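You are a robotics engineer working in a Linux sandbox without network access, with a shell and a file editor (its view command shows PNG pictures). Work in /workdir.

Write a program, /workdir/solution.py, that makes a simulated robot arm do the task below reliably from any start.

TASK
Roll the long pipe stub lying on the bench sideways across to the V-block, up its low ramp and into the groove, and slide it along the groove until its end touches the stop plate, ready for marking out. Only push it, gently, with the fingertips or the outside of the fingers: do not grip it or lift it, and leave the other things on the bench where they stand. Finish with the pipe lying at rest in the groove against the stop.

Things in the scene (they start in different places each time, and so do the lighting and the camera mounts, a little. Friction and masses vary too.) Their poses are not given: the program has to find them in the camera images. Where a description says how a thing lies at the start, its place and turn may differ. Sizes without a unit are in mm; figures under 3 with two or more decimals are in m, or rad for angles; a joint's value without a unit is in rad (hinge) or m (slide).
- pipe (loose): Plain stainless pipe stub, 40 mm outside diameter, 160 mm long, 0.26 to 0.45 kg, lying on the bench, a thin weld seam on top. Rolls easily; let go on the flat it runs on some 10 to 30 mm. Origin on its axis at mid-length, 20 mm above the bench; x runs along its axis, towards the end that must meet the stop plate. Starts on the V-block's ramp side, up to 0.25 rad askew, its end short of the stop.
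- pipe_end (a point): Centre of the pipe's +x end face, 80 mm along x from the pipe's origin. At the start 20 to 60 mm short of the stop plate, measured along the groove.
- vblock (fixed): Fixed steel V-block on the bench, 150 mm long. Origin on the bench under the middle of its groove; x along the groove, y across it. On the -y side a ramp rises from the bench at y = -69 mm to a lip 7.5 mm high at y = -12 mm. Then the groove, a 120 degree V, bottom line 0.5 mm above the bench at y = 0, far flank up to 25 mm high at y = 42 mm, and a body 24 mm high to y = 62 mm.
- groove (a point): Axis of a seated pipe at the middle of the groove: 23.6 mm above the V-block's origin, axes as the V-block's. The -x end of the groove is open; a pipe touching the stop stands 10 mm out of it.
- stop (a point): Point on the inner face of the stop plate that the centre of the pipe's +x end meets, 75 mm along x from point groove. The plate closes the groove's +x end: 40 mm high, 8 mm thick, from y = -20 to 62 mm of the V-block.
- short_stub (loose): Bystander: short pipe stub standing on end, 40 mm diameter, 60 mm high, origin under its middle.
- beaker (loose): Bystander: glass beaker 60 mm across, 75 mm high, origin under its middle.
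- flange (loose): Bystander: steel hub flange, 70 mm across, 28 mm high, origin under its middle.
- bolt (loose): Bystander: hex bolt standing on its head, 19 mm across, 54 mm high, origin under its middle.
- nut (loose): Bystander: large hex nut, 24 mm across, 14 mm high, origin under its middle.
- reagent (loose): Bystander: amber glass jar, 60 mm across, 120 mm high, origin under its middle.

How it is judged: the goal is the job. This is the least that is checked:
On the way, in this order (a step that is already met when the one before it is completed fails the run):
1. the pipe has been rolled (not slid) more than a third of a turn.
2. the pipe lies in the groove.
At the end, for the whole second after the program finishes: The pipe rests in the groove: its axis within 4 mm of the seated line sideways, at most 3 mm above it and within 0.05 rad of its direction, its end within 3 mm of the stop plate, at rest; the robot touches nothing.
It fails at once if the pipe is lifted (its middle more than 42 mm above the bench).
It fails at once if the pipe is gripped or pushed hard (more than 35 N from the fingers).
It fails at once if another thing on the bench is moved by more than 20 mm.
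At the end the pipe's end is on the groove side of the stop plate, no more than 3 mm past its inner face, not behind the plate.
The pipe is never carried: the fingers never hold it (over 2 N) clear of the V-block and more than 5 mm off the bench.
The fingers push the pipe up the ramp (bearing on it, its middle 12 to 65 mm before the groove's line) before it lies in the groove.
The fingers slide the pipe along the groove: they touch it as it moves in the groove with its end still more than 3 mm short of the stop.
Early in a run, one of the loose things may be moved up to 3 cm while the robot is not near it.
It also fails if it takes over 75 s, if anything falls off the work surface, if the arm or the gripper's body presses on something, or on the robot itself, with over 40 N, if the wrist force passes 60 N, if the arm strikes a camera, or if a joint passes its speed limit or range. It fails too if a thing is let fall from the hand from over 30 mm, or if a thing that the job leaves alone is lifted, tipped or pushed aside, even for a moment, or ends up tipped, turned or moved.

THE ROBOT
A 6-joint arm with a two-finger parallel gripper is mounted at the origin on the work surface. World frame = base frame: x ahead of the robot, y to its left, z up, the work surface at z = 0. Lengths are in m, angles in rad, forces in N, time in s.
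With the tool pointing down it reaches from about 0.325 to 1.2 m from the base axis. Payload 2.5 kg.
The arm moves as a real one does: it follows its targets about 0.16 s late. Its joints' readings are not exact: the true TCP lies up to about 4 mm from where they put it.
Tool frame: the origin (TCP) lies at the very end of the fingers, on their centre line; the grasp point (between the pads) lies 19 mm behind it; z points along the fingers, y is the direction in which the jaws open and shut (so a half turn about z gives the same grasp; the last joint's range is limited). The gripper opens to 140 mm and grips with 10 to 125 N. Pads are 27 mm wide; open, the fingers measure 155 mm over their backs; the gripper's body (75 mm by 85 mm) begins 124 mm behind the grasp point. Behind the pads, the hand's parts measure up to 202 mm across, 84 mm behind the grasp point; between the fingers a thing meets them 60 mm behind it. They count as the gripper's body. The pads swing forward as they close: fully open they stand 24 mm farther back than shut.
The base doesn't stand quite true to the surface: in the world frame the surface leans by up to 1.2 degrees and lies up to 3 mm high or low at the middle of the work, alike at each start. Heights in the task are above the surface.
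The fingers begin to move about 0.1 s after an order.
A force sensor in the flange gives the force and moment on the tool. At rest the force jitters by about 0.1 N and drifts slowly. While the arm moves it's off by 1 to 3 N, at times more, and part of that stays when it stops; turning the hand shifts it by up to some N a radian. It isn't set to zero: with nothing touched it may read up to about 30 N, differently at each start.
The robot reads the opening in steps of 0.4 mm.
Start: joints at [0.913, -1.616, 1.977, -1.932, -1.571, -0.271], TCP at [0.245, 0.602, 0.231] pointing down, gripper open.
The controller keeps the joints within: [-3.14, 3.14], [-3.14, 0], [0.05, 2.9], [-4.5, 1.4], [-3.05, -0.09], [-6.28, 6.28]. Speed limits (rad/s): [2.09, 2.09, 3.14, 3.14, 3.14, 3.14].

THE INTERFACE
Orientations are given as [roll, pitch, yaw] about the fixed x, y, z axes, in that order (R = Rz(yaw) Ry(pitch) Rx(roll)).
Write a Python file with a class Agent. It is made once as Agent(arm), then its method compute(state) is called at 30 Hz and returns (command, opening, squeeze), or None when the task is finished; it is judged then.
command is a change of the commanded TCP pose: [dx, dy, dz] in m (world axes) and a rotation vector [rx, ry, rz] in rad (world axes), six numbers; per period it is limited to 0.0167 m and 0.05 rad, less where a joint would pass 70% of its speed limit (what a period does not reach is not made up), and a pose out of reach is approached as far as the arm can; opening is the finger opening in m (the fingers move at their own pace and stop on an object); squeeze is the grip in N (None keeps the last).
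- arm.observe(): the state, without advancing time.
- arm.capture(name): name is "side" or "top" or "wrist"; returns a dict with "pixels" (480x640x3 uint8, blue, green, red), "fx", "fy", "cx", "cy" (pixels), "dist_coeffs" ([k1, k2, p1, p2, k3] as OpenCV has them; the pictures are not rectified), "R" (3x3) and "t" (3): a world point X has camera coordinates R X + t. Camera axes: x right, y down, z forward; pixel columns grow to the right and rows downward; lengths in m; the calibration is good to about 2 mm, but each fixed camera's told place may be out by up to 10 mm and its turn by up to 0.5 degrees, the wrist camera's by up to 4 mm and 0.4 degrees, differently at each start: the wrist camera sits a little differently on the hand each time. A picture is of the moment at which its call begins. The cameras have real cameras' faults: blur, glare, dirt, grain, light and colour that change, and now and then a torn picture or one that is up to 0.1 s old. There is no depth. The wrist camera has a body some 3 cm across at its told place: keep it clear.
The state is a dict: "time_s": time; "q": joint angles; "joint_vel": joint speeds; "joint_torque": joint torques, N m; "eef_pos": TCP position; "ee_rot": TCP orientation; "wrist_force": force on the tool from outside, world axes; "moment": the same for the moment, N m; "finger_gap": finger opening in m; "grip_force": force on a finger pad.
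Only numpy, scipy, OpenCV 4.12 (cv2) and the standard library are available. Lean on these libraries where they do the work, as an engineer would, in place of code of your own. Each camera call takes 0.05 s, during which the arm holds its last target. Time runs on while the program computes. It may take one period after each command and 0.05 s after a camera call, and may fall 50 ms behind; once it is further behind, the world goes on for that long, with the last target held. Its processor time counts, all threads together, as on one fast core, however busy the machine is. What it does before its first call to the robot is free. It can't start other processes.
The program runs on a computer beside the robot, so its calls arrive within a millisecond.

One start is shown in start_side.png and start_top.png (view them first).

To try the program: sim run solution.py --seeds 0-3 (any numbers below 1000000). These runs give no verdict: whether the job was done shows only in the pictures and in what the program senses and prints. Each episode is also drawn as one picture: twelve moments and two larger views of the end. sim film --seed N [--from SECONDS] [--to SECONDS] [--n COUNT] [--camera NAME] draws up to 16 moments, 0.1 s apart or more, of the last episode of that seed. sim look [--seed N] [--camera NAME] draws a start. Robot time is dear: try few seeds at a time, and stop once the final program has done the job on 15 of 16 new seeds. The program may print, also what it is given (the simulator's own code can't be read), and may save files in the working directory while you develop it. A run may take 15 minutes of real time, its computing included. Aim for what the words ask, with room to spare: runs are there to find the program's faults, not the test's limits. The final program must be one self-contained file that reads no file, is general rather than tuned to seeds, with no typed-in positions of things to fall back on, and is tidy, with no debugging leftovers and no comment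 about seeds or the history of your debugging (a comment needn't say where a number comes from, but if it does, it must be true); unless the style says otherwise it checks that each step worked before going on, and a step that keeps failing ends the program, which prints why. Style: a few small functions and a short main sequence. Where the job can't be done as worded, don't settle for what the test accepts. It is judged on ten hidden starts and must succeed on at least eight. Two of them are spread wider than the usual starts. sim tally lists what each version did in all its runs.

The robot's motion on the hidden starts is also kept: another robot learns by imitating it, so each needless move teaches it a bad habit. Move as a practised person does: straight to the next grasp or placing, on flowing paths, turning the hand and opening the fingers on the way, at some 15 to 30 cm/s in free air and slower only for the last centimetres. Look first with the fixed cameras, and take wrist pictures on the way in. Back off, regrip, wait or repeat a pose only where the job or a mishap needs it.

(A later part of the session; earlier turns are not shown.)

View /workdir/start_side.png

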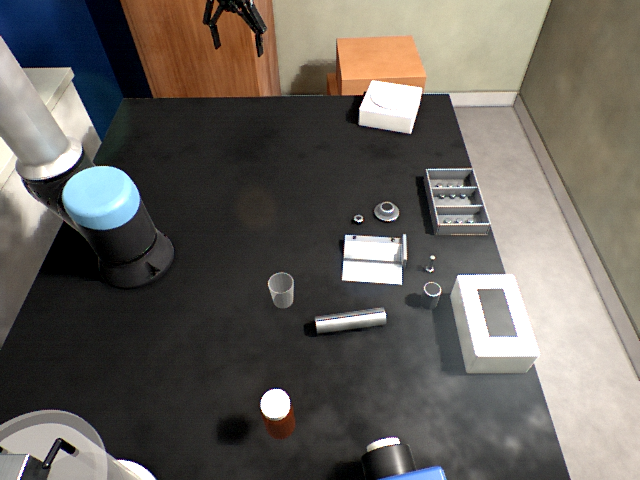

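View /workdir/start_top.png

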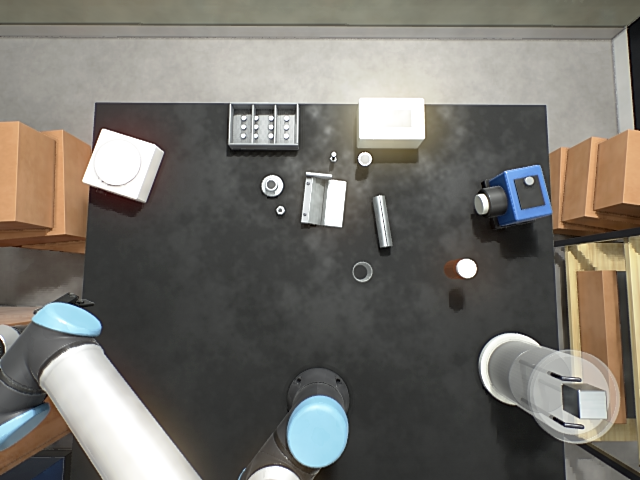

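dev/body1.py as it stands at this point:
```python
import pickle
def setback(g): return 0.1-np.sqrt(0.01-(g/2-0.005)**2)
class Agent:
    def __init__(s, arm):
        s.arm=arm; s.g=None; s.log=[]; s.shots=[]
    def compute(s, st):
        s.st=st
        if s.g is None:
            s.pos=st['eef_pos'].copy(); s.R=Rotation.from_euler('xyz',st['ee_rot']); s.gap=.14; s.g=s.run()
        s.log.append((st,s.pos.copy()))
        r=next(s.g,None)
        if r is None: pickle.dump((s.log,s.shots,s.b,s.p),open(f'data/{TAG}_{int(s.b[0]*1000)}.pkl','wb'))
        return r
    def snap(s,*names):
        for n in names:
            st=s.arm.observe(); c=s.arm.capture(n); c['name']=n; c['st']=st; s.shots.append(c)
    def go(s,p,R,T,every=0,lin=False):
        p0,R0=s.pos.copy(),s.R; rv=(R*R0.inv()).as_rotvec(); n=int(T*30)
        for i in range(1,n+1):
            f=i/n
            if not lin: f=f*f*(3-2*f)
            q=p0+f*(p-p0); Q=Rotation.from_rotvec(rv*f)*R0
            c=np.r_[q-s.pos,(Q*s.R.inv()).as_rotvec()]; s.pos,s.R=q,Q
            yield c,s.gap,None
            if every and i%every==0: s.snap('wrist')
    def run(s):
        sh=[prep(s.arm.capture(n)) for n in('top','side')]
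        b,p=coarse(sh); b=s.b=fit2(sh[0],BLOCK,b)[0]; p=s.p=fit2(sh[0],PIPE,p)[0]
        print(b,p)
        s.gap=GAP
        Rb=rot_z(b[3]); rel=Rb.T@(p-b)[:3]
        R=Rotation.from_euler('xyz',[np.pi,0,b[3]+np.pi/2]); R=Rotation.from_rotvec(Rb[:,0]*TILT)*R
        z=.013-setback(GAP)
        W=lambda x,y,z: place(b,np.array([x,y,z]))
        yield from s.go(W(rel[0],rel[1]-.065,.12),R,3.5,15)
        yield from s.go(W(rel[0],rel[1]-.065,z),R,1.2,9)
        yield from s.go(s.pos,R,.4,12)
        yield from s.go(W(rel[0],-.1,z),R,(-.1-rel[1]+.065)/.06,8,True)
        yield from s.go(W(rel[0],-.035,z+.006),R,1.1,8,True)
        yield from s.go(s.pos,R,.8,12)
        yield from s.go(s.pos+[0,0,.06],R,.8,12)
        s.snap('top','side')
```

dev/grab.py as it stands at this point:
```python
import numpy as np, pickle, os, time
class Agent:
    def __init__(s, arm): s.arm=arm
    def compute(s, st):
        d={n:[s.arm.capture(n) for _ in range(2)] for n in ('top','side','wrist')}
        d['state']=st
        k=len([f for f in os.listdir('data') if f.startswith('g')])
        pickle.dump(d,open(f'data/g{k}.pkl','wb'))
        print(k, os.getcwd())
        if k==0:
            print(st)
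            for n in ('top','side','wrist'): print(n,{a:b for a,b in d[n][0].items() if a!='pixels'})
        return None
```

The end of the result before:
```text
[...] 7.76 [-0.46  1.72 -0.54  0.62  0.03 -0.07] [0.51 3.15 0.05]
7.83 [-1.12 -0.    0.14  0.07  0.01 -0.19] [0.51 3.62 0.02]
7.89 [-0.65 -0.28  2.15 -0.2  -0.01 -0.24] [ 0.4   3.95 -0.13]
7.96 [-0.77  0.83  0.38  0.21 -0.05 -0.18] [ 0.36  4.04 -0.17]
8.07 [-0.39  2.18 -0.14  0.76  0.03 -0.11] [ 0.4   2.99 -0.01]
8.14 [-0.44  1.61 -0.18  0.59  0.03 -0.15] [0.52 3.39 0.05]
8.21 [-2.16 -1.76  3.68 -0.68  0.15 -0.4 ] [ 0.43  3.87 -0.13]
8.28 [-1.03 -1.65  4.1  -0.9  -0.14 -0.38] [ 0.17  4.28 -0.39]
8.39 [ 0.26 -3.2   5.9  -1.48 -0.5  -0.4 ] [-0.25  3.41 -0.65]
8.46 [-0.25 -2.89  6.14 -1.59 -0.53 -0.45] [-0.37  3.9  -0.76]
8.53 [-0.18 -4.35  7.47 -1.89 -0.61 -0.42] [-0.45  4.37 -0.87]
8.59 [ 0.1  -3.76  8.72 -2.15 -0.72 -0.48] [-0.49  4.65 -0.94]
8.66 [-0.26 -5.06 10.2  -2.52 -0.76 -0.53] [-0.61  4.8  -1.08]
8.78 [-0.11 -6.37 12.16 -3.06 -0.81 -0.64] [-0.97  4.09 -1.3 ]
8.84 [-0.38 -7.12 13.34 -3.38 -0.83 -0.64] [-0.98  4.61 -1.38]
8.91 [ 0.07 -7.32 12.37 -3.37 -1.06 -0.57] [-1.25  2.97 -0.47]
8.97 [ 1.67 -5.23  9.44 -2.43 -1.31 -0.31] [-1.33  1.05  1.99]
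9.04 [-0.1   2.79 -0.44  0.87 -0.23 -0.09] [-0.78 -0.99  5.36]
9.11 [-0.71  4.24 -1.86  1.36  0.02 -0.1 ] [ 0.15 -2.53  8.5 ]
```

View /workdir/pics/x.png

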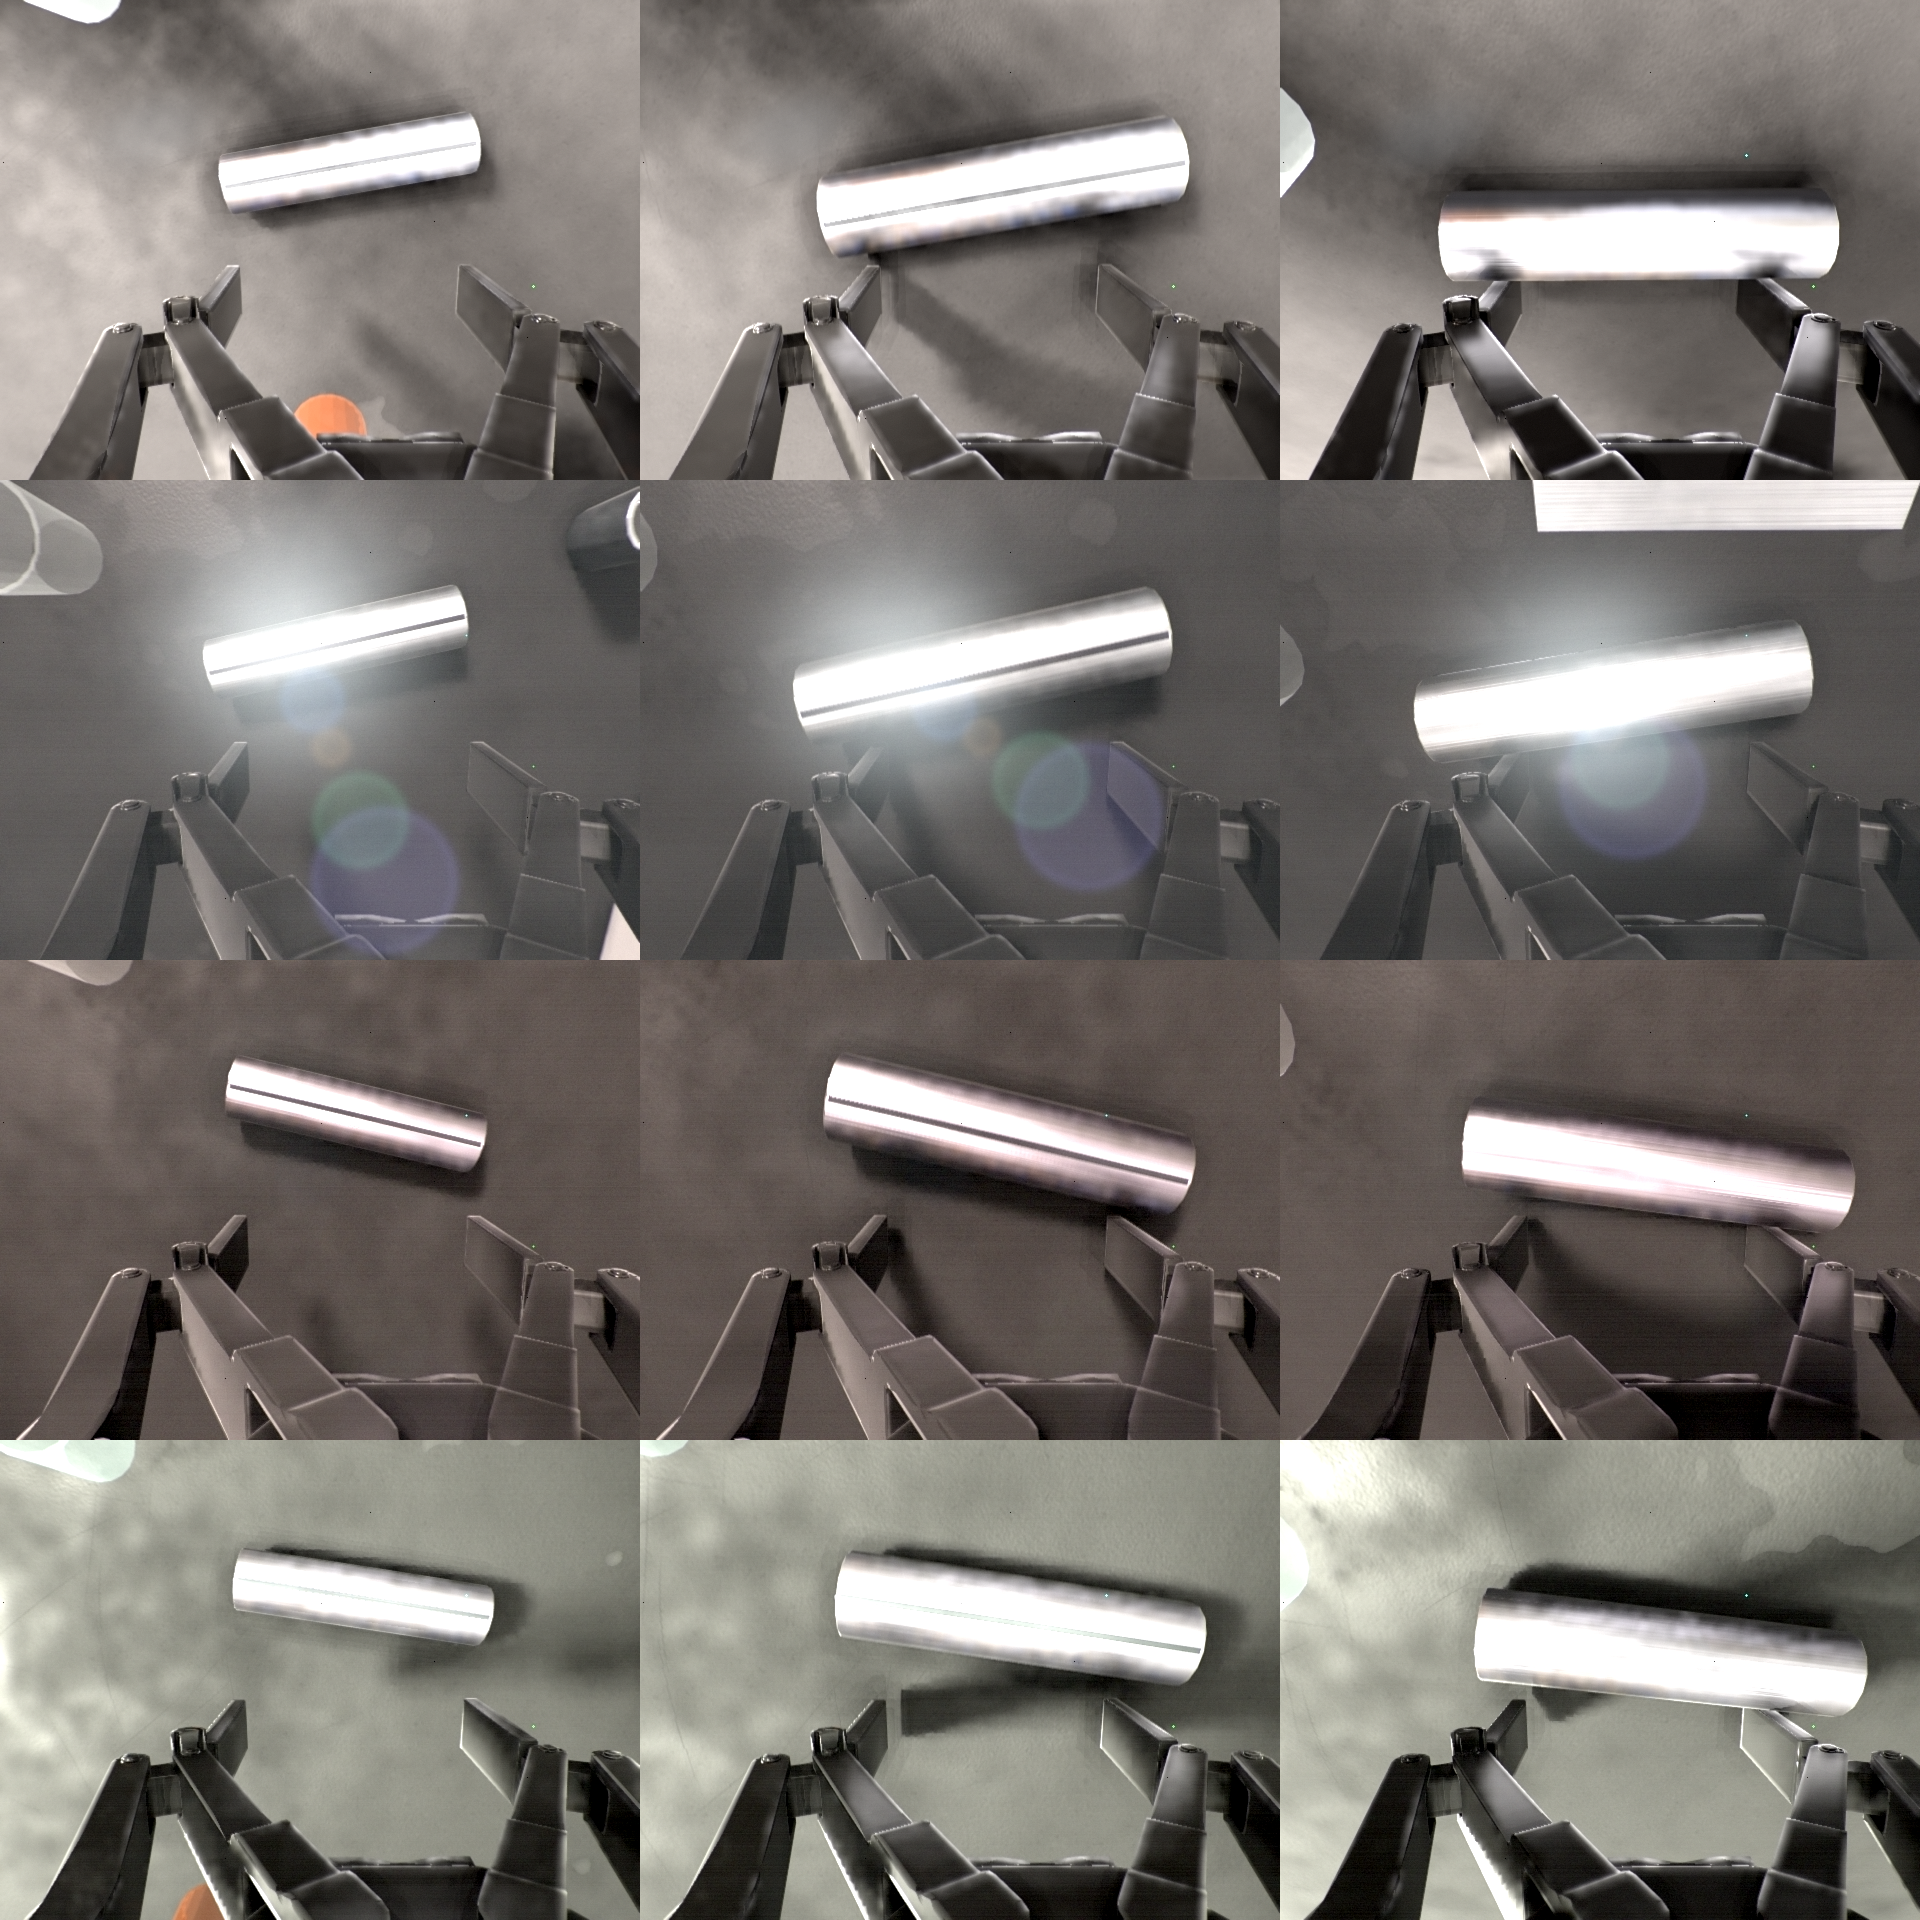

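```bash
cd /workdir; python3 - <<'E'
s=open('dev/body1.py').read()
i=s.index("        yield from s.go(W(rel[0],rel[1]-.065,.12)")
s=s[:i]+'''        T=3.
        for x,y,g in [(-.03,-.095,.1),(-.03,-.095,0.),(-.14,0,0.),(rel[0],rel[1]-.07,0.)]:
            s.gap=g; t0=s.st['time_s']; gl=[]
            for c in s.go(W(x,y,.1),R,T):
                gl.append(round(s.st['finger_gap']*1e3)); yield c
            if T<3 and gl[0]>50: print(gl)
            T=1.
            yield from s.go(W(x,y,.01-setback(g)),R,.9)
            yield from s.go(s.pos,R,.3)
            F0=s.st['wrist_force'].copy(); hist=[]
            for c in s.go(s.pos-[0,0,.024],R,3,0,True):
                yield c
                hist.append((round(s.st['eef_pos'][2]*1e3,2),round(s.st['wrist_force'][2]-F0[2],1)))
                if hist[-1][1]>6: break
            for c in s.go(s.pos,R,.2):
                yield c
                hist.append((round(s.st['eef_pos'][2]*1e3,2),round(s.st['wrist_force'][2]-F0[2],1)))
            print(g,s.st['eef_pos'].round(4),np.array(hist[-12:]).tolist())
            yield from s.go(s.pos+[0,0,.1],R,.7)
'''
open('dev/body3.py','w').write(s)
E
mk(){ (sed '/^if __name__/,$d' dev/vis.py; echo "$1"; cat dev/$2) > dev/exp.py; }; mk "TAG='c';GAP=.1;TILT=0." body3.py; sim run dev/exp.py --seeds 4,10
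```

```text
seed 4: stopped at 14.30 s: the force at the wrist passed 60 N (14.3 s, 0.12 s of it while the program computed)
  peaks (forces smoothed over 0.04 s; joint_speed as a share of its limit): {'wrist_N': 60.76, 'joint_speed': 0.35}
  printed:
    [ 0.6281126   0.05593923  0.         -0.14      ] [ 0.55951339 -0.16882361  0.         -0.292     ]
    0.1 [ 0.5855 -0.0341 -0.0092] [[-7.74, -0.3], [-7.96, 0.1], [-8.26, -0.0], [-8.51, 0.1], [-8.77, 1.1], [-8.96, 9.7], [-9.05, 21.8], [-9.13, 31.4], [-9.17, 37.3], [-9.19, 40.5], [-9.19, 42.5], [-9.22, 44.0]]
    [100, 100, 100, 100, 94, 86, 78, 69, 61, 53, 44, 36, 28, 19, 11, 3, 0, 0, 0, 0, 0, 0, 0, 0, 0, 0, 0, 0, 0, 0]
    0.0 [ 0.5855 -0.0341  0.0012] [[2.58, 0.1], [2.35, 0.1], [2.06, 0.1], [1.81, 0.8], [1.52, 3.5], [1.41, 17.2], [1.31, 28.7], [1.25, 37.1], [1.26, 42.7], [1.2, 45.8], [1.19, 47.8], [1.21, 49.0]]
seed 10: stopped at 5.81 s: the force at the wrist passed 60 N (5.81 s, 0.07 s of it while the program computed)
  peaks (forces smoothed over 0.04 s; joint_speed as a share of its limit): {'wrist_N': 60.2, 'joint_speed': 0.41}
  printed:
    [ 0.53433813  0.01007981  0.         -0.108     ] [ 0.46236303 -0.24067066  0.          0.056     ]
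seed 4 drawn, picture: /workdir/pics/film_20_4.png
seed 10 drawn, picture: /workdir/pics/film_20_10.png
2 run
```

```bash
cd /workdir; cat > solution.py <<'E'
"""Roll the pipe stub into the V-block's groove and slide it up to the stop plate.

The pipe rolls straight along its own normal wherever it is pushed, so it has to be aimed first:
fingers leaning over it brake the rolling, and the lagging end slides until both fingers touch.

A thing's pose is [x, y, z, yaw]. The hand's pose is [x, y, z, yaw, lean]: the place of its toe
(midway between the fingertips' leading edges), the yaw of the jaw line and the forward lean.
"""
import cv2
import numpy as np
from scipy.ndimage import gaussian_filter1d
from scipy.spatial.transform import Rotation
from scipy.stats import binom

cv2.setNumThreads(1)

PERIOD = 1 / 30
RADIUS, HALF_LENGTH = 0.020, 0.080
RAMP_FOOT, LIP, STOP = -0.069, -0.012, 0.075    # in the V-block's frame
HALF_PAD, FINGER = 0.0135, 0.0075               # half a pad's width, a finger's thickness
SPREAD = 0.10                                   # finger opening for rolling
TOE_HEIGHT = 0.013
ROLL_LEAN, BRAKE_LEAN, MAX_LEAN = -0.08, 0.15, 0.65
ARRIVAL = (0.022, 0.040)                        # how far short of the stop the pipe should arrive
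BRAKE_FORCE, STOP_FORCE, MAX_FORCE = 9.0, 7.0, 18.0


class Failure(Exception):
    """A step did not work; the message says why."""


# ---------------------------------------------------------------- geometry

def prism(section, x0, x1):
    """Corners, in m, of a (y, z) section drawn out from x0 to x1, all given in mm."""
    return np.array([[x, y, z] for x in (x0, x1) for y, z in section]) / 1000


BLOCK = [prism([(-69, 0), (-12, 7.5), (0, 0.5), (0, 0)], -75, 75),
         prism([(0, 0), (42, 25), (62, 24), (62, 0)], -75, 75),
         prism([(-20, 0), (-20, 40), (62, 40), (62, 0)], 75, 83)]
PIPE = [prism([(20 * np.cos(a), 20 + 20 * np.sin(a)) for a in np.arange(20) * np.pi / 10], -80, 80)]


def rot_z(yaw):
    return Rotation.from_rotvec([0, 0, yaw]).as_matrix()


def place(pose, points):
    return points @ rot_z(pose[3]).T + pose[:3]


def to_world(frame, pose):
    return np.r_[place(frame, np.array(pose[:3])), pose[3] + frame[3], pose[4:]]


def to_frame(frame, pose):
    return np.r_[(pose[:3] - frame[:3]) @ rot_z(frame[3]), pose[3] - frame[3], pose[4:]]


def rise(y):
    """How far the V-block raises a pipe whose axis is at y in its frame."""
    return np.interp(y, [RAMP_FOOT, LIP, 0], [0, 0.0075, 0.0036])


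def tool_pose(hand, opening):
    """TCP position and orientation for a hand pose; open fingers end short of the TCP."""
    turn = Rotation.from_euler("xyz", [np.pi, hand[4], hand[3] + np.pi / 2])
    setback = 0.1 - np.sqrt(0.1 ** 2 - (opening / 2 - 0.005) ** 2)
    return hand[:3] - turn.apply([HALF_PAD, 0, -setback]), turn


def hand_pose(state):
    _, lean, yaw = state["ee_rot"]
    hand = np.array([0, 0, 0, yaw - np.pi / 2, lean])
    hand[:3] = state["eef_pos"] - tool_pose(hand, state["finger_gap"])[0]
    return hand


# ---------------------------------------------------------------- vision

def photograph(arm, camera):
    shot = arm.capture(camera)
    grey = cv2.cvtColor(shot["pixels"], cv2.COLOR_BGR2GRAY).astype(np.float32)
    return dict(shot, grey=cv2.GaussianBlur(grey, (0, 0), 0.8))


def project(shot, points):
    p = points @ shot["R"].T + shot["t"]
    x, y = p[..., 0] / p[..., 2], p[..., 1] / p[..., 2]
    k1, k2, p1, p2, k3 = shot["dist_coeffs"]
    r2 = np.minimum(x * x + y * y, 1.5)
    radial = 1 + r2 * (k1 + r2 * (k2 + r2 * k3))
    u = x * radial + 2 * p1 * x * y + p2 * (r2 + 2 * x * x)
    v = y * radial + 2 * p2 * x * y + p1 * (r2 + 2 * y * y)
    return np.stack([shot["fx"] * u + shot["cx"], shot["fy"] * v + shot["cy"]], -1).astype(np.float32)


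def sample(shot, pixels):
    return cv2.remap(shot["grey"], pixels.astype(np.float32), None, cv2.INTER_LINEAR,
                     borderMode=cv2.BORDER_REPLICATE)


def search(shots, parts, centre, size, yaws, cell=0.005):
    """Rough pose of a bright thing on the dark bench, by matching its plan in two rectified views."""
    xs, ys = (c + np.arange(-s / 2, s / 2, cell) for c, s in zip(centre, size))
    bench = np.stack(np.meshgrid(xs, ys, [0.015], indexing="ij"), -1)[:, :, 0]
    views = [sample(shot, project(shot, bench)) for shot in shots]
    half = int(np.linalg.norm(np.vstack(parts)[:, :2], axis=1).max() / cell) + 4
    box = np.ones((7, 7), np.uint8)
    matches = []
    for yaw in yaws:
        plan = np.zeros((2 * half + 1, 2 * half + 1), np.float32)
        for part in parts:
            corners = (part @ rot_z(yaw).T)[:, 1::-1] / cell + half
            cv2.fillConvexPoly(plan, cv2.convexHull(np.int32(corners * 16)), 1, shift=4)
        rim = cv2.morphologyEx(plan, cv2.MORPH_GRADIENT, box)
        first, second = (np.nan_to_num(cv2.matchTemplate(view, plan, cv2.TM_CCOEFF_NORMED, mask=rim),
                                       posinf=0, neginf=0) for view in views)
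        _, score, _, (j, i) = cv2.minMaxLoc(first + cv2.dilate(second, box))
        matches.append((score, xs[i + half], ys[j + half], 0, yaw))
    return np.array(max(matches)[1:])


def outline(shot, parts, pose):
    """Points on the thing's silhouette, in its own frame, and their outward normals in the picture."""
    pixels = [project(shot, place(pose, part)) for part in parts]
    hulls = [cv2.convexHull(uv, returnPoints=False)[:, 0] for uv in pixels]
    points, normals = [], []
    for part, uv, hull in zip(parts, pixels, hulls):
        others = [o[h] for o, h in zip(pixels, hulls) if o is not uv]
        for a, b in zip(hull, np.roll(hull, -1)):
            edge = uv[b] - uv[a]
            normal = np.array([edge[1], -edge[0]]) / np.linalg.norm(edge)
            count = int(np.linalg.norm(part[b] - part[a]) / 0.006)
            for f in np.linspace(0, 1, 2 * count + 1)[1::2]:
                u, v = map(float, uv[a] + f * edge + 2 * normal)
                if 5 < u < 635 and 5 < v < 475 and all(cv2.pointPolygonTest(o, (u, v), False) < 0 for o in others):
                    points.append(part[a] + f * (part[b] - part[a]))
                    normals.append(normal)
    return np.array(points), np.array(normals)


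def fit(shot, parts, pose, span):
    """The pose within about `span` whose silhouette lies best on edges, and its score from 0 to 1."""
    points, normals = outline(shot, parts, pose)
    if len(points) < 45:
        return pose, 0.0
    trials = np.mgrid[-1:1:13j, -1:1:13j, -1:1:11j].reshape(3, -1).T
    for reach in (span, max(span / 4, 0.003)):
        moves = np.diag([reach, reach, 0, min(reach / HALF_LENGTH * 0.7, 0.2)])[[0, 1, 3]]
        uv = project(shot, place(pose, points))
        shifts = np.array([((project(shot, place(pose + m, points)) - uv) * normals).sum(1) for m in moves])
        width = int(abs(shifts).sum(0).max()) + 4
        steps = np.arange(-2 * width, 2 * width + 1) / 2
        profiles = np.log(sample(shot, uv[:, None] + steps[:, None] * normals[:, None]) + 20)
        blur = max(abs(shifts[:2]).max() / 7, 1.0)
        drops = np.tanh(-gaussian_filter1d(profiles, blur, order=1) * blur / 0.04)
        edges = np.maximum(drops, -0.5 * drops)
        scores = edges[np.arange(len(uv)), np.rint(2 * (trials @ shifts + width)).astype(int)].mean(1)
        pose = pose + trials[scores.argmax()] @ moves
    return pose, scores.max()
E
cat > dev/v2.py <<'E'
import sys,pickle,glob,time; sys.path.insert(0,'.')
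from solution import *
np.set_printoptions(precision=3,suppress=True,linewidth=200)
class A:
    def __init__(s,c): s.c=c
    def capture(s,n): return s.c
P=lambda c: photograph(A(c),0)
def draw(s,parts,pose,im,col=(0,0,255)):
    p,n=outline(s,parts,pose)
    if len(p):
        for u in project(s,place(pose,p)): cv2.circle(im,tuple(np.round(u).astype(int)),2,col,-1)
if __name__=='__main__':
  for k in range(12):
    d=pickle.load(open(f'data/g{k}.pkl','rb')); sh=[P(d[n][0]) for n in('top','side')]; t=time.time()
    b=search(sh,BLOCK,(.65,.05),(.8,1.),np.arange(-.6,.61,.15))
    p=search(sh,PIPE,place(b,np.array([-.045,-.22,0])),(.45,.5),b[3]+np.arange(-.48,.5,.12)); t1=time.time()
    o=[]
    for s in sh:
        B,sb=fit(s,BLOCK,b,.02); Q,sp=fit(s,PIPE,p,.02); o+=[B,round(sb,2),to_frame(B,Q),round(sp,2)]
    print(k,*o,round(t1-t,2),round(time.time()-t1,2))
  for f in sorted(glob.glob('data/[ab]_*')):
    log,shots,b,p=pickle.load(open(f,'rb')); print(f); o=[];ims=[]
    for i,c in enumerate(shots):
        if c['name']!='wrist' or i<3: continue
        s=P(c); B,sb=fit(s,BLOCK,b,.018); 
        if i>5:
            r=to_frame(b,p); p[2]=rise(r[1]); h=to_frame(p,hand_pose(c['st'])); p=to_world(p,[0,max(0,h[1]+.026),0,0])
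            p,sp=fit(s,PIPE,p,.015)
        else: sp=0
        print(i,to_frame(b,B)*1e3,round(sb,2),to_frame(b,p)*1e3,round(sp,2))
E
python3 dev/v2.py | sed 's/\(\.[0-9]\)[0-9][0-9]\b/&/g'
```

```text
0 [ 0.606  0.173  0.    -0.141] 0.98 [-0.032 -0.18   0.     0.085] 0.96 [ 0.593  0.173  0.    -0.15 ] 1.0 [-0.032 -0.178  0.     0.12 ] 0.97 0.29 0.08
1 [0.591 0.095 0.    0.141] 1.0 [-0.048 -0.226  0.    -0.052] 0.97 [0.6   0.073 0.    0.133] 1.0 [-0.05  -0.227  0.    -0.044] 0.97 0.29 0.06
2 [ 0.628  0.056  0.    -0.141] 1.0 [-0.037 -0.232  0.    -0.146] 0.99 [ 0.631  0.056  0.    -0.132] 1.0 [-0.037 -0.234  0.    -0.155] 0.99 0.29 0.06
3 [ 0.522  0.178  0.    -0.115] 1.0 [-0.042 -0.199  0.    -0.222] 1.0 [ 0.519  0.183  0.    -0.124] 0.99 [-0.04  -0.196  0.    -0.231] 0.99 0.28 0.06
4 [ 0.545 -0.031  0.     0.018] 1.0 [-0.054 -0.228  0.    -0.155] 0.99 [ 0.548 -0.028  0.    -0.009] 0.97 [-0.05  -0.225  0.    -0.146] 1.0 0.26 0.06
5 [ 0.595  0.083  0.    -0.08 ] 1.0 [-0.056 -0.233  0.    -0.216] 0.99 [ 0.593  0.088  0.    -0.071] 0.94 [-0.057 -0.234  0.    -0.225] 1.0 0.26 0.05
6 [0.547 0.077 0.    0.08 ] 1.0 [-0.031 -0.233  0.    -0.068] 0.99 [0.544 0.07  0.    0.08 ] 1.0 [-0.031 -0.231  0.    -0.076] 0.99 0.26 0.06
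7 [ 0.615  0.042  0.    -0.026] 1.0 [-0.03  -0.207  0.    -0.085] 1.0 [ 0.624  0.054  0.    -0.035] 1.0 [-0.029 -0.207  0.    -0.103] 0.99 0.27 0.06
8 [ 0.599  0.105  0.    -0.062] 0.99 [-0.052 -0.183  0.     0.144] 0.99 [ 0.596  0.112  0.    -0.071] 0.93 [-0.054 -0.183  0.     0.179] 0.97 0.27 0.06
9 [0.593 0.11  0.    0.079] 0.99 [-0.036 -0.179  0.     0.205] 1.0 [0.575 0.113 0.    0.079] 0.99 [-0.034 -0.178  0.     0.231] 0.99 0.26 0.06
10 [ 0.535  0.01   0.    -0.106] 1.0 [-0.045 -0.257  0.     0.17 ] 0.99 [ 0.532  0.026  0.    -0.115] 0.99 [-0.041 -0.26   0.     0.17 ] 0.92 0.26 0.06
11 [ 0.557  0.056  0.    -0.141] 0.88 [-0.053 -0.178  0.    -0.181] 0.91 [ 0.57   0.063  0.    -0.141] 0.99 [-0.055 -0.18   0.    -0.181] 1.0 0.26 0.06
data/a_593.pkl
3 [-4.28  -7.211  0.     7.875] 0.57 [ -34.781 -179.942    0.     216.   ] 0
4 [-4.172 -5.715  0.    -7.875] 0.82 [ -34.781 -179.942    0.     216.   ] 0
5 [-5.722 -6.355  0.     7.875] 0.9 [ -34.781 -179.942    0.     216.   ] 0
6 [0. 0. 0. 0.] 0.0 [ -42.043 -185.058    0.     216.   ] 0.42
7 [0. 0. 0. 0.] 0.0 [ -42.667 -185.013    0.     216.   ] 0.43
8 [0. 0. 0. 0.] 0.0 [ -42.667 -185.013    0.     216.   ] 0.44
9 [0. 0. 0. 0.] 0.0 [ -42.667 -185.013    0.     216.   ] 0.45
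10 [0. 0. 0. 0.] 0.0 [ -42.043 -185.058    0.     216.   ] 0.47
11 [0. 0. 0. 0.] 0.0 [ -42.043 -185.058    0.     216.   ] 0.47
12 [0. 0. 0. 0.] 0.0 [ -42.667 -185.013    0.     216.   ] 0.47
13 [0. 0. 0. 0.] 0.0 [ -43.126 -176.605    0.     216.   ] 0.46
14 [0. 0. 0. 0.] 0.0 [ -47.699 -161.459    0.     216.   ] 0.44
15 [0. 0. 0. 0.] 0.0 [ -51.074 -147.012    0.     216.   ] 0.46
16 [0. 0. 0. 0.] 0.0 [ -53.314 -130.488    0.     216.   ] 0.46
17 [0. 0. 0. 0.] 0.0 [ -57.282 -115.305    0.     216.   ] 0.5
18 [-7.164 -5.499  0.     7.875] 0.61 [ -61.261 -100.074    0.     209.438] 0.4
19 [-7.164 -5.499  0.     7.875] 0.49 [-65.44  -88.625   0.    209.438] 0.34
20 [-7.326 -7.743  0.    39.375] 0.58 [-65.043 -77.721   0.    189.75 ] 0.31
21 [-7.164 -5.499  0.     0.   ] 0.58 [-73.704 -53.717   0.    137.25 ] 0.29
22 [-6.632 -8.545  0.    31.5  ] 0.63 [-70.179 -26.81    2.011  12.563] 0.32
23 [-7.858 -4.697  0.     0.   ] 0.59 [-56.65  -25.647   5.551  -0.562] 0.33
24 [-4.172 -5.715  0.     7.875] 0.59 [-40.977 -23.873   5.704  12.563] 0.3
25 [-4.172 -5.715  0.     7.875] 0.63 [-29.738  16.778   5.938  19.125] 0.32
26 [-4.172 -5.715  0.     7.875] 0.62 [-27.245  16.598   3.6    19.125] 0.33
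27 [-4.172 -5.715  0.     7.875] 0.63 [-31.03   16.245   3.6    12.563] 0.33
28 [-4.92  -5.661  0.     7.875] 0.67 [-37.309  16.071   3.6    -0.562] 0.28
data/a_628.pkl
3 [13.149 -1.934  0.     7.875] 0.64 [ -36.564 -232.136    0.    -152.   ] 0
4 [11.454 -0.658  0.     0.   ] 0.88 [ -36.564 -232.136    0.    -152.   ] 0
5 [0. 0. 0. 0.] 0.0 [ -36.564 -232.136    0.    -152.   ] 0
6 [0. 0. 0. 0.] 0.0 [ -26.226 -233.835    0.    -152.   ] 0.8
7 [0. 0. 0. 0.] 0.0 [ -26.845 -233.923    0.    -152.   ] 0.86
8 [0. 0. 0. 0.] 0.0 [ -26.845 -233.923    0.    -152.   ] 0.87
9 [0. 0. 0. 0.] 0.0 [ -26.845 -233.923    0.    -152.   ] 0.85
10 [0. 0. 0. 0.] 0.0 [ -28.17  -233.478    0.    -152.   ] 0.82
11 [0. 0. 0. 0.] 0.0 [ -28.17  -233.478    0.    -152.   ] 0.82
12 [0. 0. 0. 0.] 0.0 [ -27.551 -233.391    0.    -145.437] 0.82
13 [0. 0. 0. 0.] 0.0 [ -28.431 -231.621    0.    -138.875] 0.79
14 [0. 0. 0. 0.] 0.0 [ -25.326 -216.21     0.    -138.875] 0.77
15 [0. 0. 0. 0.] 0.0 [ -24.139 -200.263    0.    -132.312] 0.77
16 [0. 0. 0. 0.] 0.0 [ -21.081 -184.608    0.    -132.312] 0.77
17 [0. 0. 0. 0.] 0.0 [ -17.389 -168.748    0.    -132.312] 0.79
18 [0. 0. 0. 0.] 0.0 [ -14.972 -153.34     0.    -132.312] 0.79
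19 [0. 0. 0. 0.] 0.0 [ -13.131 -137.695    0.    -132.312] 0.85
20 [0. 0. 0. 0.] 0.0 [ -11.252 -121.771    0.    -132.312] 0.81
21 [10.607 -0.02   0.    23.625] 0.96 [  -8.771 -105.887    0.    -132.312] 0.88
22 [ 12.416   3.264   0.    -23.625] 0.8 [  -6.924  -90.197    0.    -132.312] 0.8
23 [  17.749   19.164    0.    -118.125] 0.56 [  -4.36   -74.961    0.    -125.75 ] 0.81
24 [ 11.224  -9.779   0.    -63.   ] 0.57 [  -1.869  -56.141    0.    -112.625] 0.82
25 [11.245  0.827  0.     0.   ] 0.72 [   0.176  -40.661    1.692 -112.625] 0.78
26 [11.245  0.827  0.     7.875] 0.73 [   2.224  -25.165    3.729 -119.187] 0.78
27 [11.245  0.827  0.    15.75 ] 0.72 [  3.831 -10.394   5.768 -66.687] 0.75
28 [12.092  0.189  0.     7.875] 0.76 [ 4.293  4.219  6.978 12.063] 0.67
29 [11.349  0.085  0.    15.75 ] 0.76 [ 4.362 -0.034  3.6   18.625] 0.74
30 [11.349  0.085  0.    15.75 ] 0.83 [ 4.342  0.235  3.611 12.063] 0.74
31 [11.349  0.085  0.    15.75 ] 0.86 [ 3.745 -0.122  3.6   12.063] 0.75
data/b_534.pkl
3 [-0.018 -6.792  0.     0.   ] 0.6 [ -44.527 -257.048    0.     164.   ] 0
4 [ 0.566 -5.219  0.    -7.875] 0.85 [ -44.527 -257.048    0.     164.   ] 0
5 [0. 0. 0. 0.] 0.0 [ -44.527 -257.048    0.     164.   ] 0
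6 [0. 0. 0. 0.] 0.0 [ -43.3   -262.573    0.     170.563] 0.88
7 [0. 0. 0. 0.] 0.0 [ -43.3   -262.573    0.     170.563] 0.89
8 [0. 0. 0. 0.] 0.0 [ -43.3   -262.573    0.     170.563] 0.89
9 [0. 0. 0. 0.] 0.0 [ -43.3   -262.573    0.     170.563] 0.86
10 [0. 0. 0. 0.] 0.0 [ -43.3   -262.573    0.     170.563] 0.83
11 [0. 0. 0. 0.] 0.0 [ -44.542 -262.707    0.     170.563] 0.82
12 [0. 0. 0. 0.] 0.0 [ -42.746 -261.884    0.     170.563] 0.77
13 [0. 0. 0. 0.] 0.0 [ -44.014 -257.041    0.     177.125] 0.79
14 [0. 0. 0. 0.] 0.0 [ -44.635 -248.567    0.     170.563] 0.77
15 [0. 0. 0. 0.] 0.0 [ -47.051 -240.274    0.     170.563] 0.8
16 [0. 0. 0. 0.] 0.0 [ -48.049 -233.099    0.     170.563] 0.81
17 [0. 0. 0. 0.] 0.0 [ -49.977 -223.513    0.     170.563] 0.87
18 [0. 0. 0. 0.] 0.0 [ -51.015 -215.18     0.     170.563] 0.86
19 [0. 0. 0. 0.] 0.0 [ -52.64  -206.888    0.     170.563] 0.85
20 [0. 0. 0. 0.] 0.0 [ -54.211 -198.683    0.     164.   ] 0.84
21 [0. 0. 0. 0.] 0.0 [ -53.457 -194.092    0.      98.375] 0.8
22 [0. 0. 0. 0.] 0.0 [ -52.536 -190.695    0.      13.063] 0.83
23 [0. 0. 0. 0.] 0.0 [ -52.271 -186.017    0.      -0.062] 0.79
data/b_593.pkl
3 [-4.28  -7.211  0.     7.875] 0.57 [ -34.781 -179.942    0.     216.   ] 0
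4 [-4.172 -5.715  0.    -7.875] 0.82 [ -34.781 -179.942    0.     216.   ] 0
5 [-5.722 -6.355  0.     7.875] 0.9 [ -34.781 -179.942    0.     216.   ] 0
6 [0. 0. 0. 0.] 0.0 [ -42.043 -185.058    0.     216.   ] 0.42
7 [0. 0. 0. 0.] 0.0 [ -42.667 -185.013    0.     216.   ] 0.43
8 [0. 0. 0. 0.] 0.0 [ -42.667 -185.013    0.     216.   ] 0.44
9 [0. 0. 0. 0.] 0.0 [ -42.667 -185.013    0.     216.   ] 0.45
10 [0. 0. 0. 0.] 0.0 [ -42.043 -185.058    0.     216.   ] 0.47
11 [0. 0. 0. 0.] 0.0 [ -42.043 -185.058    0.     216.   ] 0.47
12 [0. 0. 0. 0.] 0.0 [ -42.043 -185.058    0.     216.   ] 0.46
13 [0. 0. 0. 0.] 0.0 [ -43.482 -176.949    0.     216.   ] 0.44
14 [0. 0. 0. 0.] 0.0 [ -44.82 -169.3     0.    216.  ] 0.4
15 [0. 0. 0. 0.] 0.0 [ -47.03  -164.615    0.     216.   ] 0.45
16 [0. 0. 0. 0.] 0.0 [ -49.567 -153.467    0.     196.313] 0.45
17 [0. 0. 0. 0.] 0.0 [ -50.23  -145.273    0.     209.438] 0.43
18 [0. 0. 0. 0.] 0.0 [ -50.493 -140.241    0.     170.063] 0.43
19 [0. 0. 0. 0.] 0.0 [ -50.667 -133.962    0.     124.125] 0.42
data/b_594.pkl
3 [ 12.717   0.917   0.    -23.625] 0.51 [ -57.971 -232.175    0.    -228.   ] 0
4 [  8.229   0.593   0.    -31.5  ] 0.87 [ -57.971 -232.175    0.    -228.   ] 0
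5 [0. 0. 0. 0.] 0.0 [ -57.971 -232.175    0.    -228.   ] 0
6 [0. 0. 0. 0.] 0.0 [ -51.693 -232.349    0.    -221.437] 0.81
7 [0. 0. 0. 0.] 0.0 [ -51.693 -232.349    0.    -228.   ] 0.83
8 [0. 0. 0. 0.] 0.0 [ -52.984 -231.816    0.    -228.   ] 0.8
9 [0. 0. 0. 0.] 0.0 [ -52.984 -231.816    0.    -228.   ] 0.84
10 [0. 0. 0. 0.] 0.0 [ -52.984 -231.816    0.    -228.   ] 0.83
11 [0. 0. 0. 0.] 0.0 [ -52.984 -231.816    0.    -228.   ] 0.84
12 [0. 0. 0. 0.] 0.0 [ -52.361 -231.771    0.    -228.   ] 0.79
13 [0. 0. 0. 0.] 0.0 [ -50.941 -225.402    0.    -221.437] 0.78
14 [0. 0. 0. 0.] 0.0 [ -52.142 -226.115    0.    -221.437] 0.61
15 [0. 0. 0. 0.] 0.0 [ -47.795 -211.626    0.    -228.   ] 0.62
16 [0. 0. 0. 0.] 0.0 [ -45.841 -203.965    0.    -280.5  ] 0.55
17 [0. 0. 0. 0.] 0.0 [ -44.067 -193.811    0.    -300.187] 0.56
18 [0. 0. 0. 0.] 0.0 [ -42.601 -188.066    0.    -287.062] 0.53
19 [0. 0. 0. 0.] 0.0 [ -43.36  -186.241    0.    -168.937] 0.51
20 [0. 0. 0. 0.] 0.0 [ -41.904 -178.78     0.     -96.75 ] 0.5
data/b_628.pkl
3 [13.149 -1.934  0.     7.875] 0.67 [ -36.564 -232.136    0.    -152.   ] 0
4 [12.197 -0.553  0.     7.875] 0.93 [ -36.564 -232.136    0.    -152.   ] 0
5 [0. 0. 0. 0.] 0.0 [ -36.564 -232.136    0.    -152.   ] 0
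6 [0. 0. 0. 0.] 0.0 [ -26.226 -233.835    0.    -152.   ] 0.81
7 [0. 0. 0. 0.] 0.0 [ -26.226 -233.835    0.    -145.437] 0.86
8 [0. 0. 0. 0.] 0.0 [ -26.226 -233.835    0.    -152.   ] 0.87
9 [0. 0. 0. 0.] 0.0 [ -26.845 -233.923    0.    -152.   ] 0.85
10 [0. 0. 0. 0.] 0.0 [ -28.17  -233.478    0.    -152.   ] 0.83
11 [0. 0. 0. 0.] 0.0 [ -28.17  -233.478    0.    -152.   ] 0.82
12 [0. 0. 0. 0.] 0.0 [ -27.551 -233.391    0.    -145.437] 0.83
13 [0. 0. 0. 0.] 0.0 [ -27.725 -232.153    0.    -145.437] 0.78
14 [0. 0. 0. 0.] 0.0 [ -26.789 -223.11     0.    -145.437] 0.76
15 [0. 0. 0. 0.] 0.0 [ -25.404 -215.139    0.    -145.437] 0.73
16 [0. 0. 0. 0.] 0.0 [ -23.512 -206.63     0.    -145.437] 0.69
17 [0. 0. 0. 0.] 0.0 [ -22.444 -198.394    0.    -145.437] 0.71
18 [0. 0. 0. 0.] 0.0 [ -21.614 -189.358    0.    -152.   ] 0.7
19 [0. 0. 0. 0.] 0.0 [ -17.71  -181.233    0.    -145.437] 0.74
20 [0. 0. 0. 0.] 0.0 [ -19.462 -173.275    0.    -132.312] 0.78
21 [0. 0. 0. 0.] 0.0 [ -16.621 -166.563    0.     -47.   ] 0.81
```

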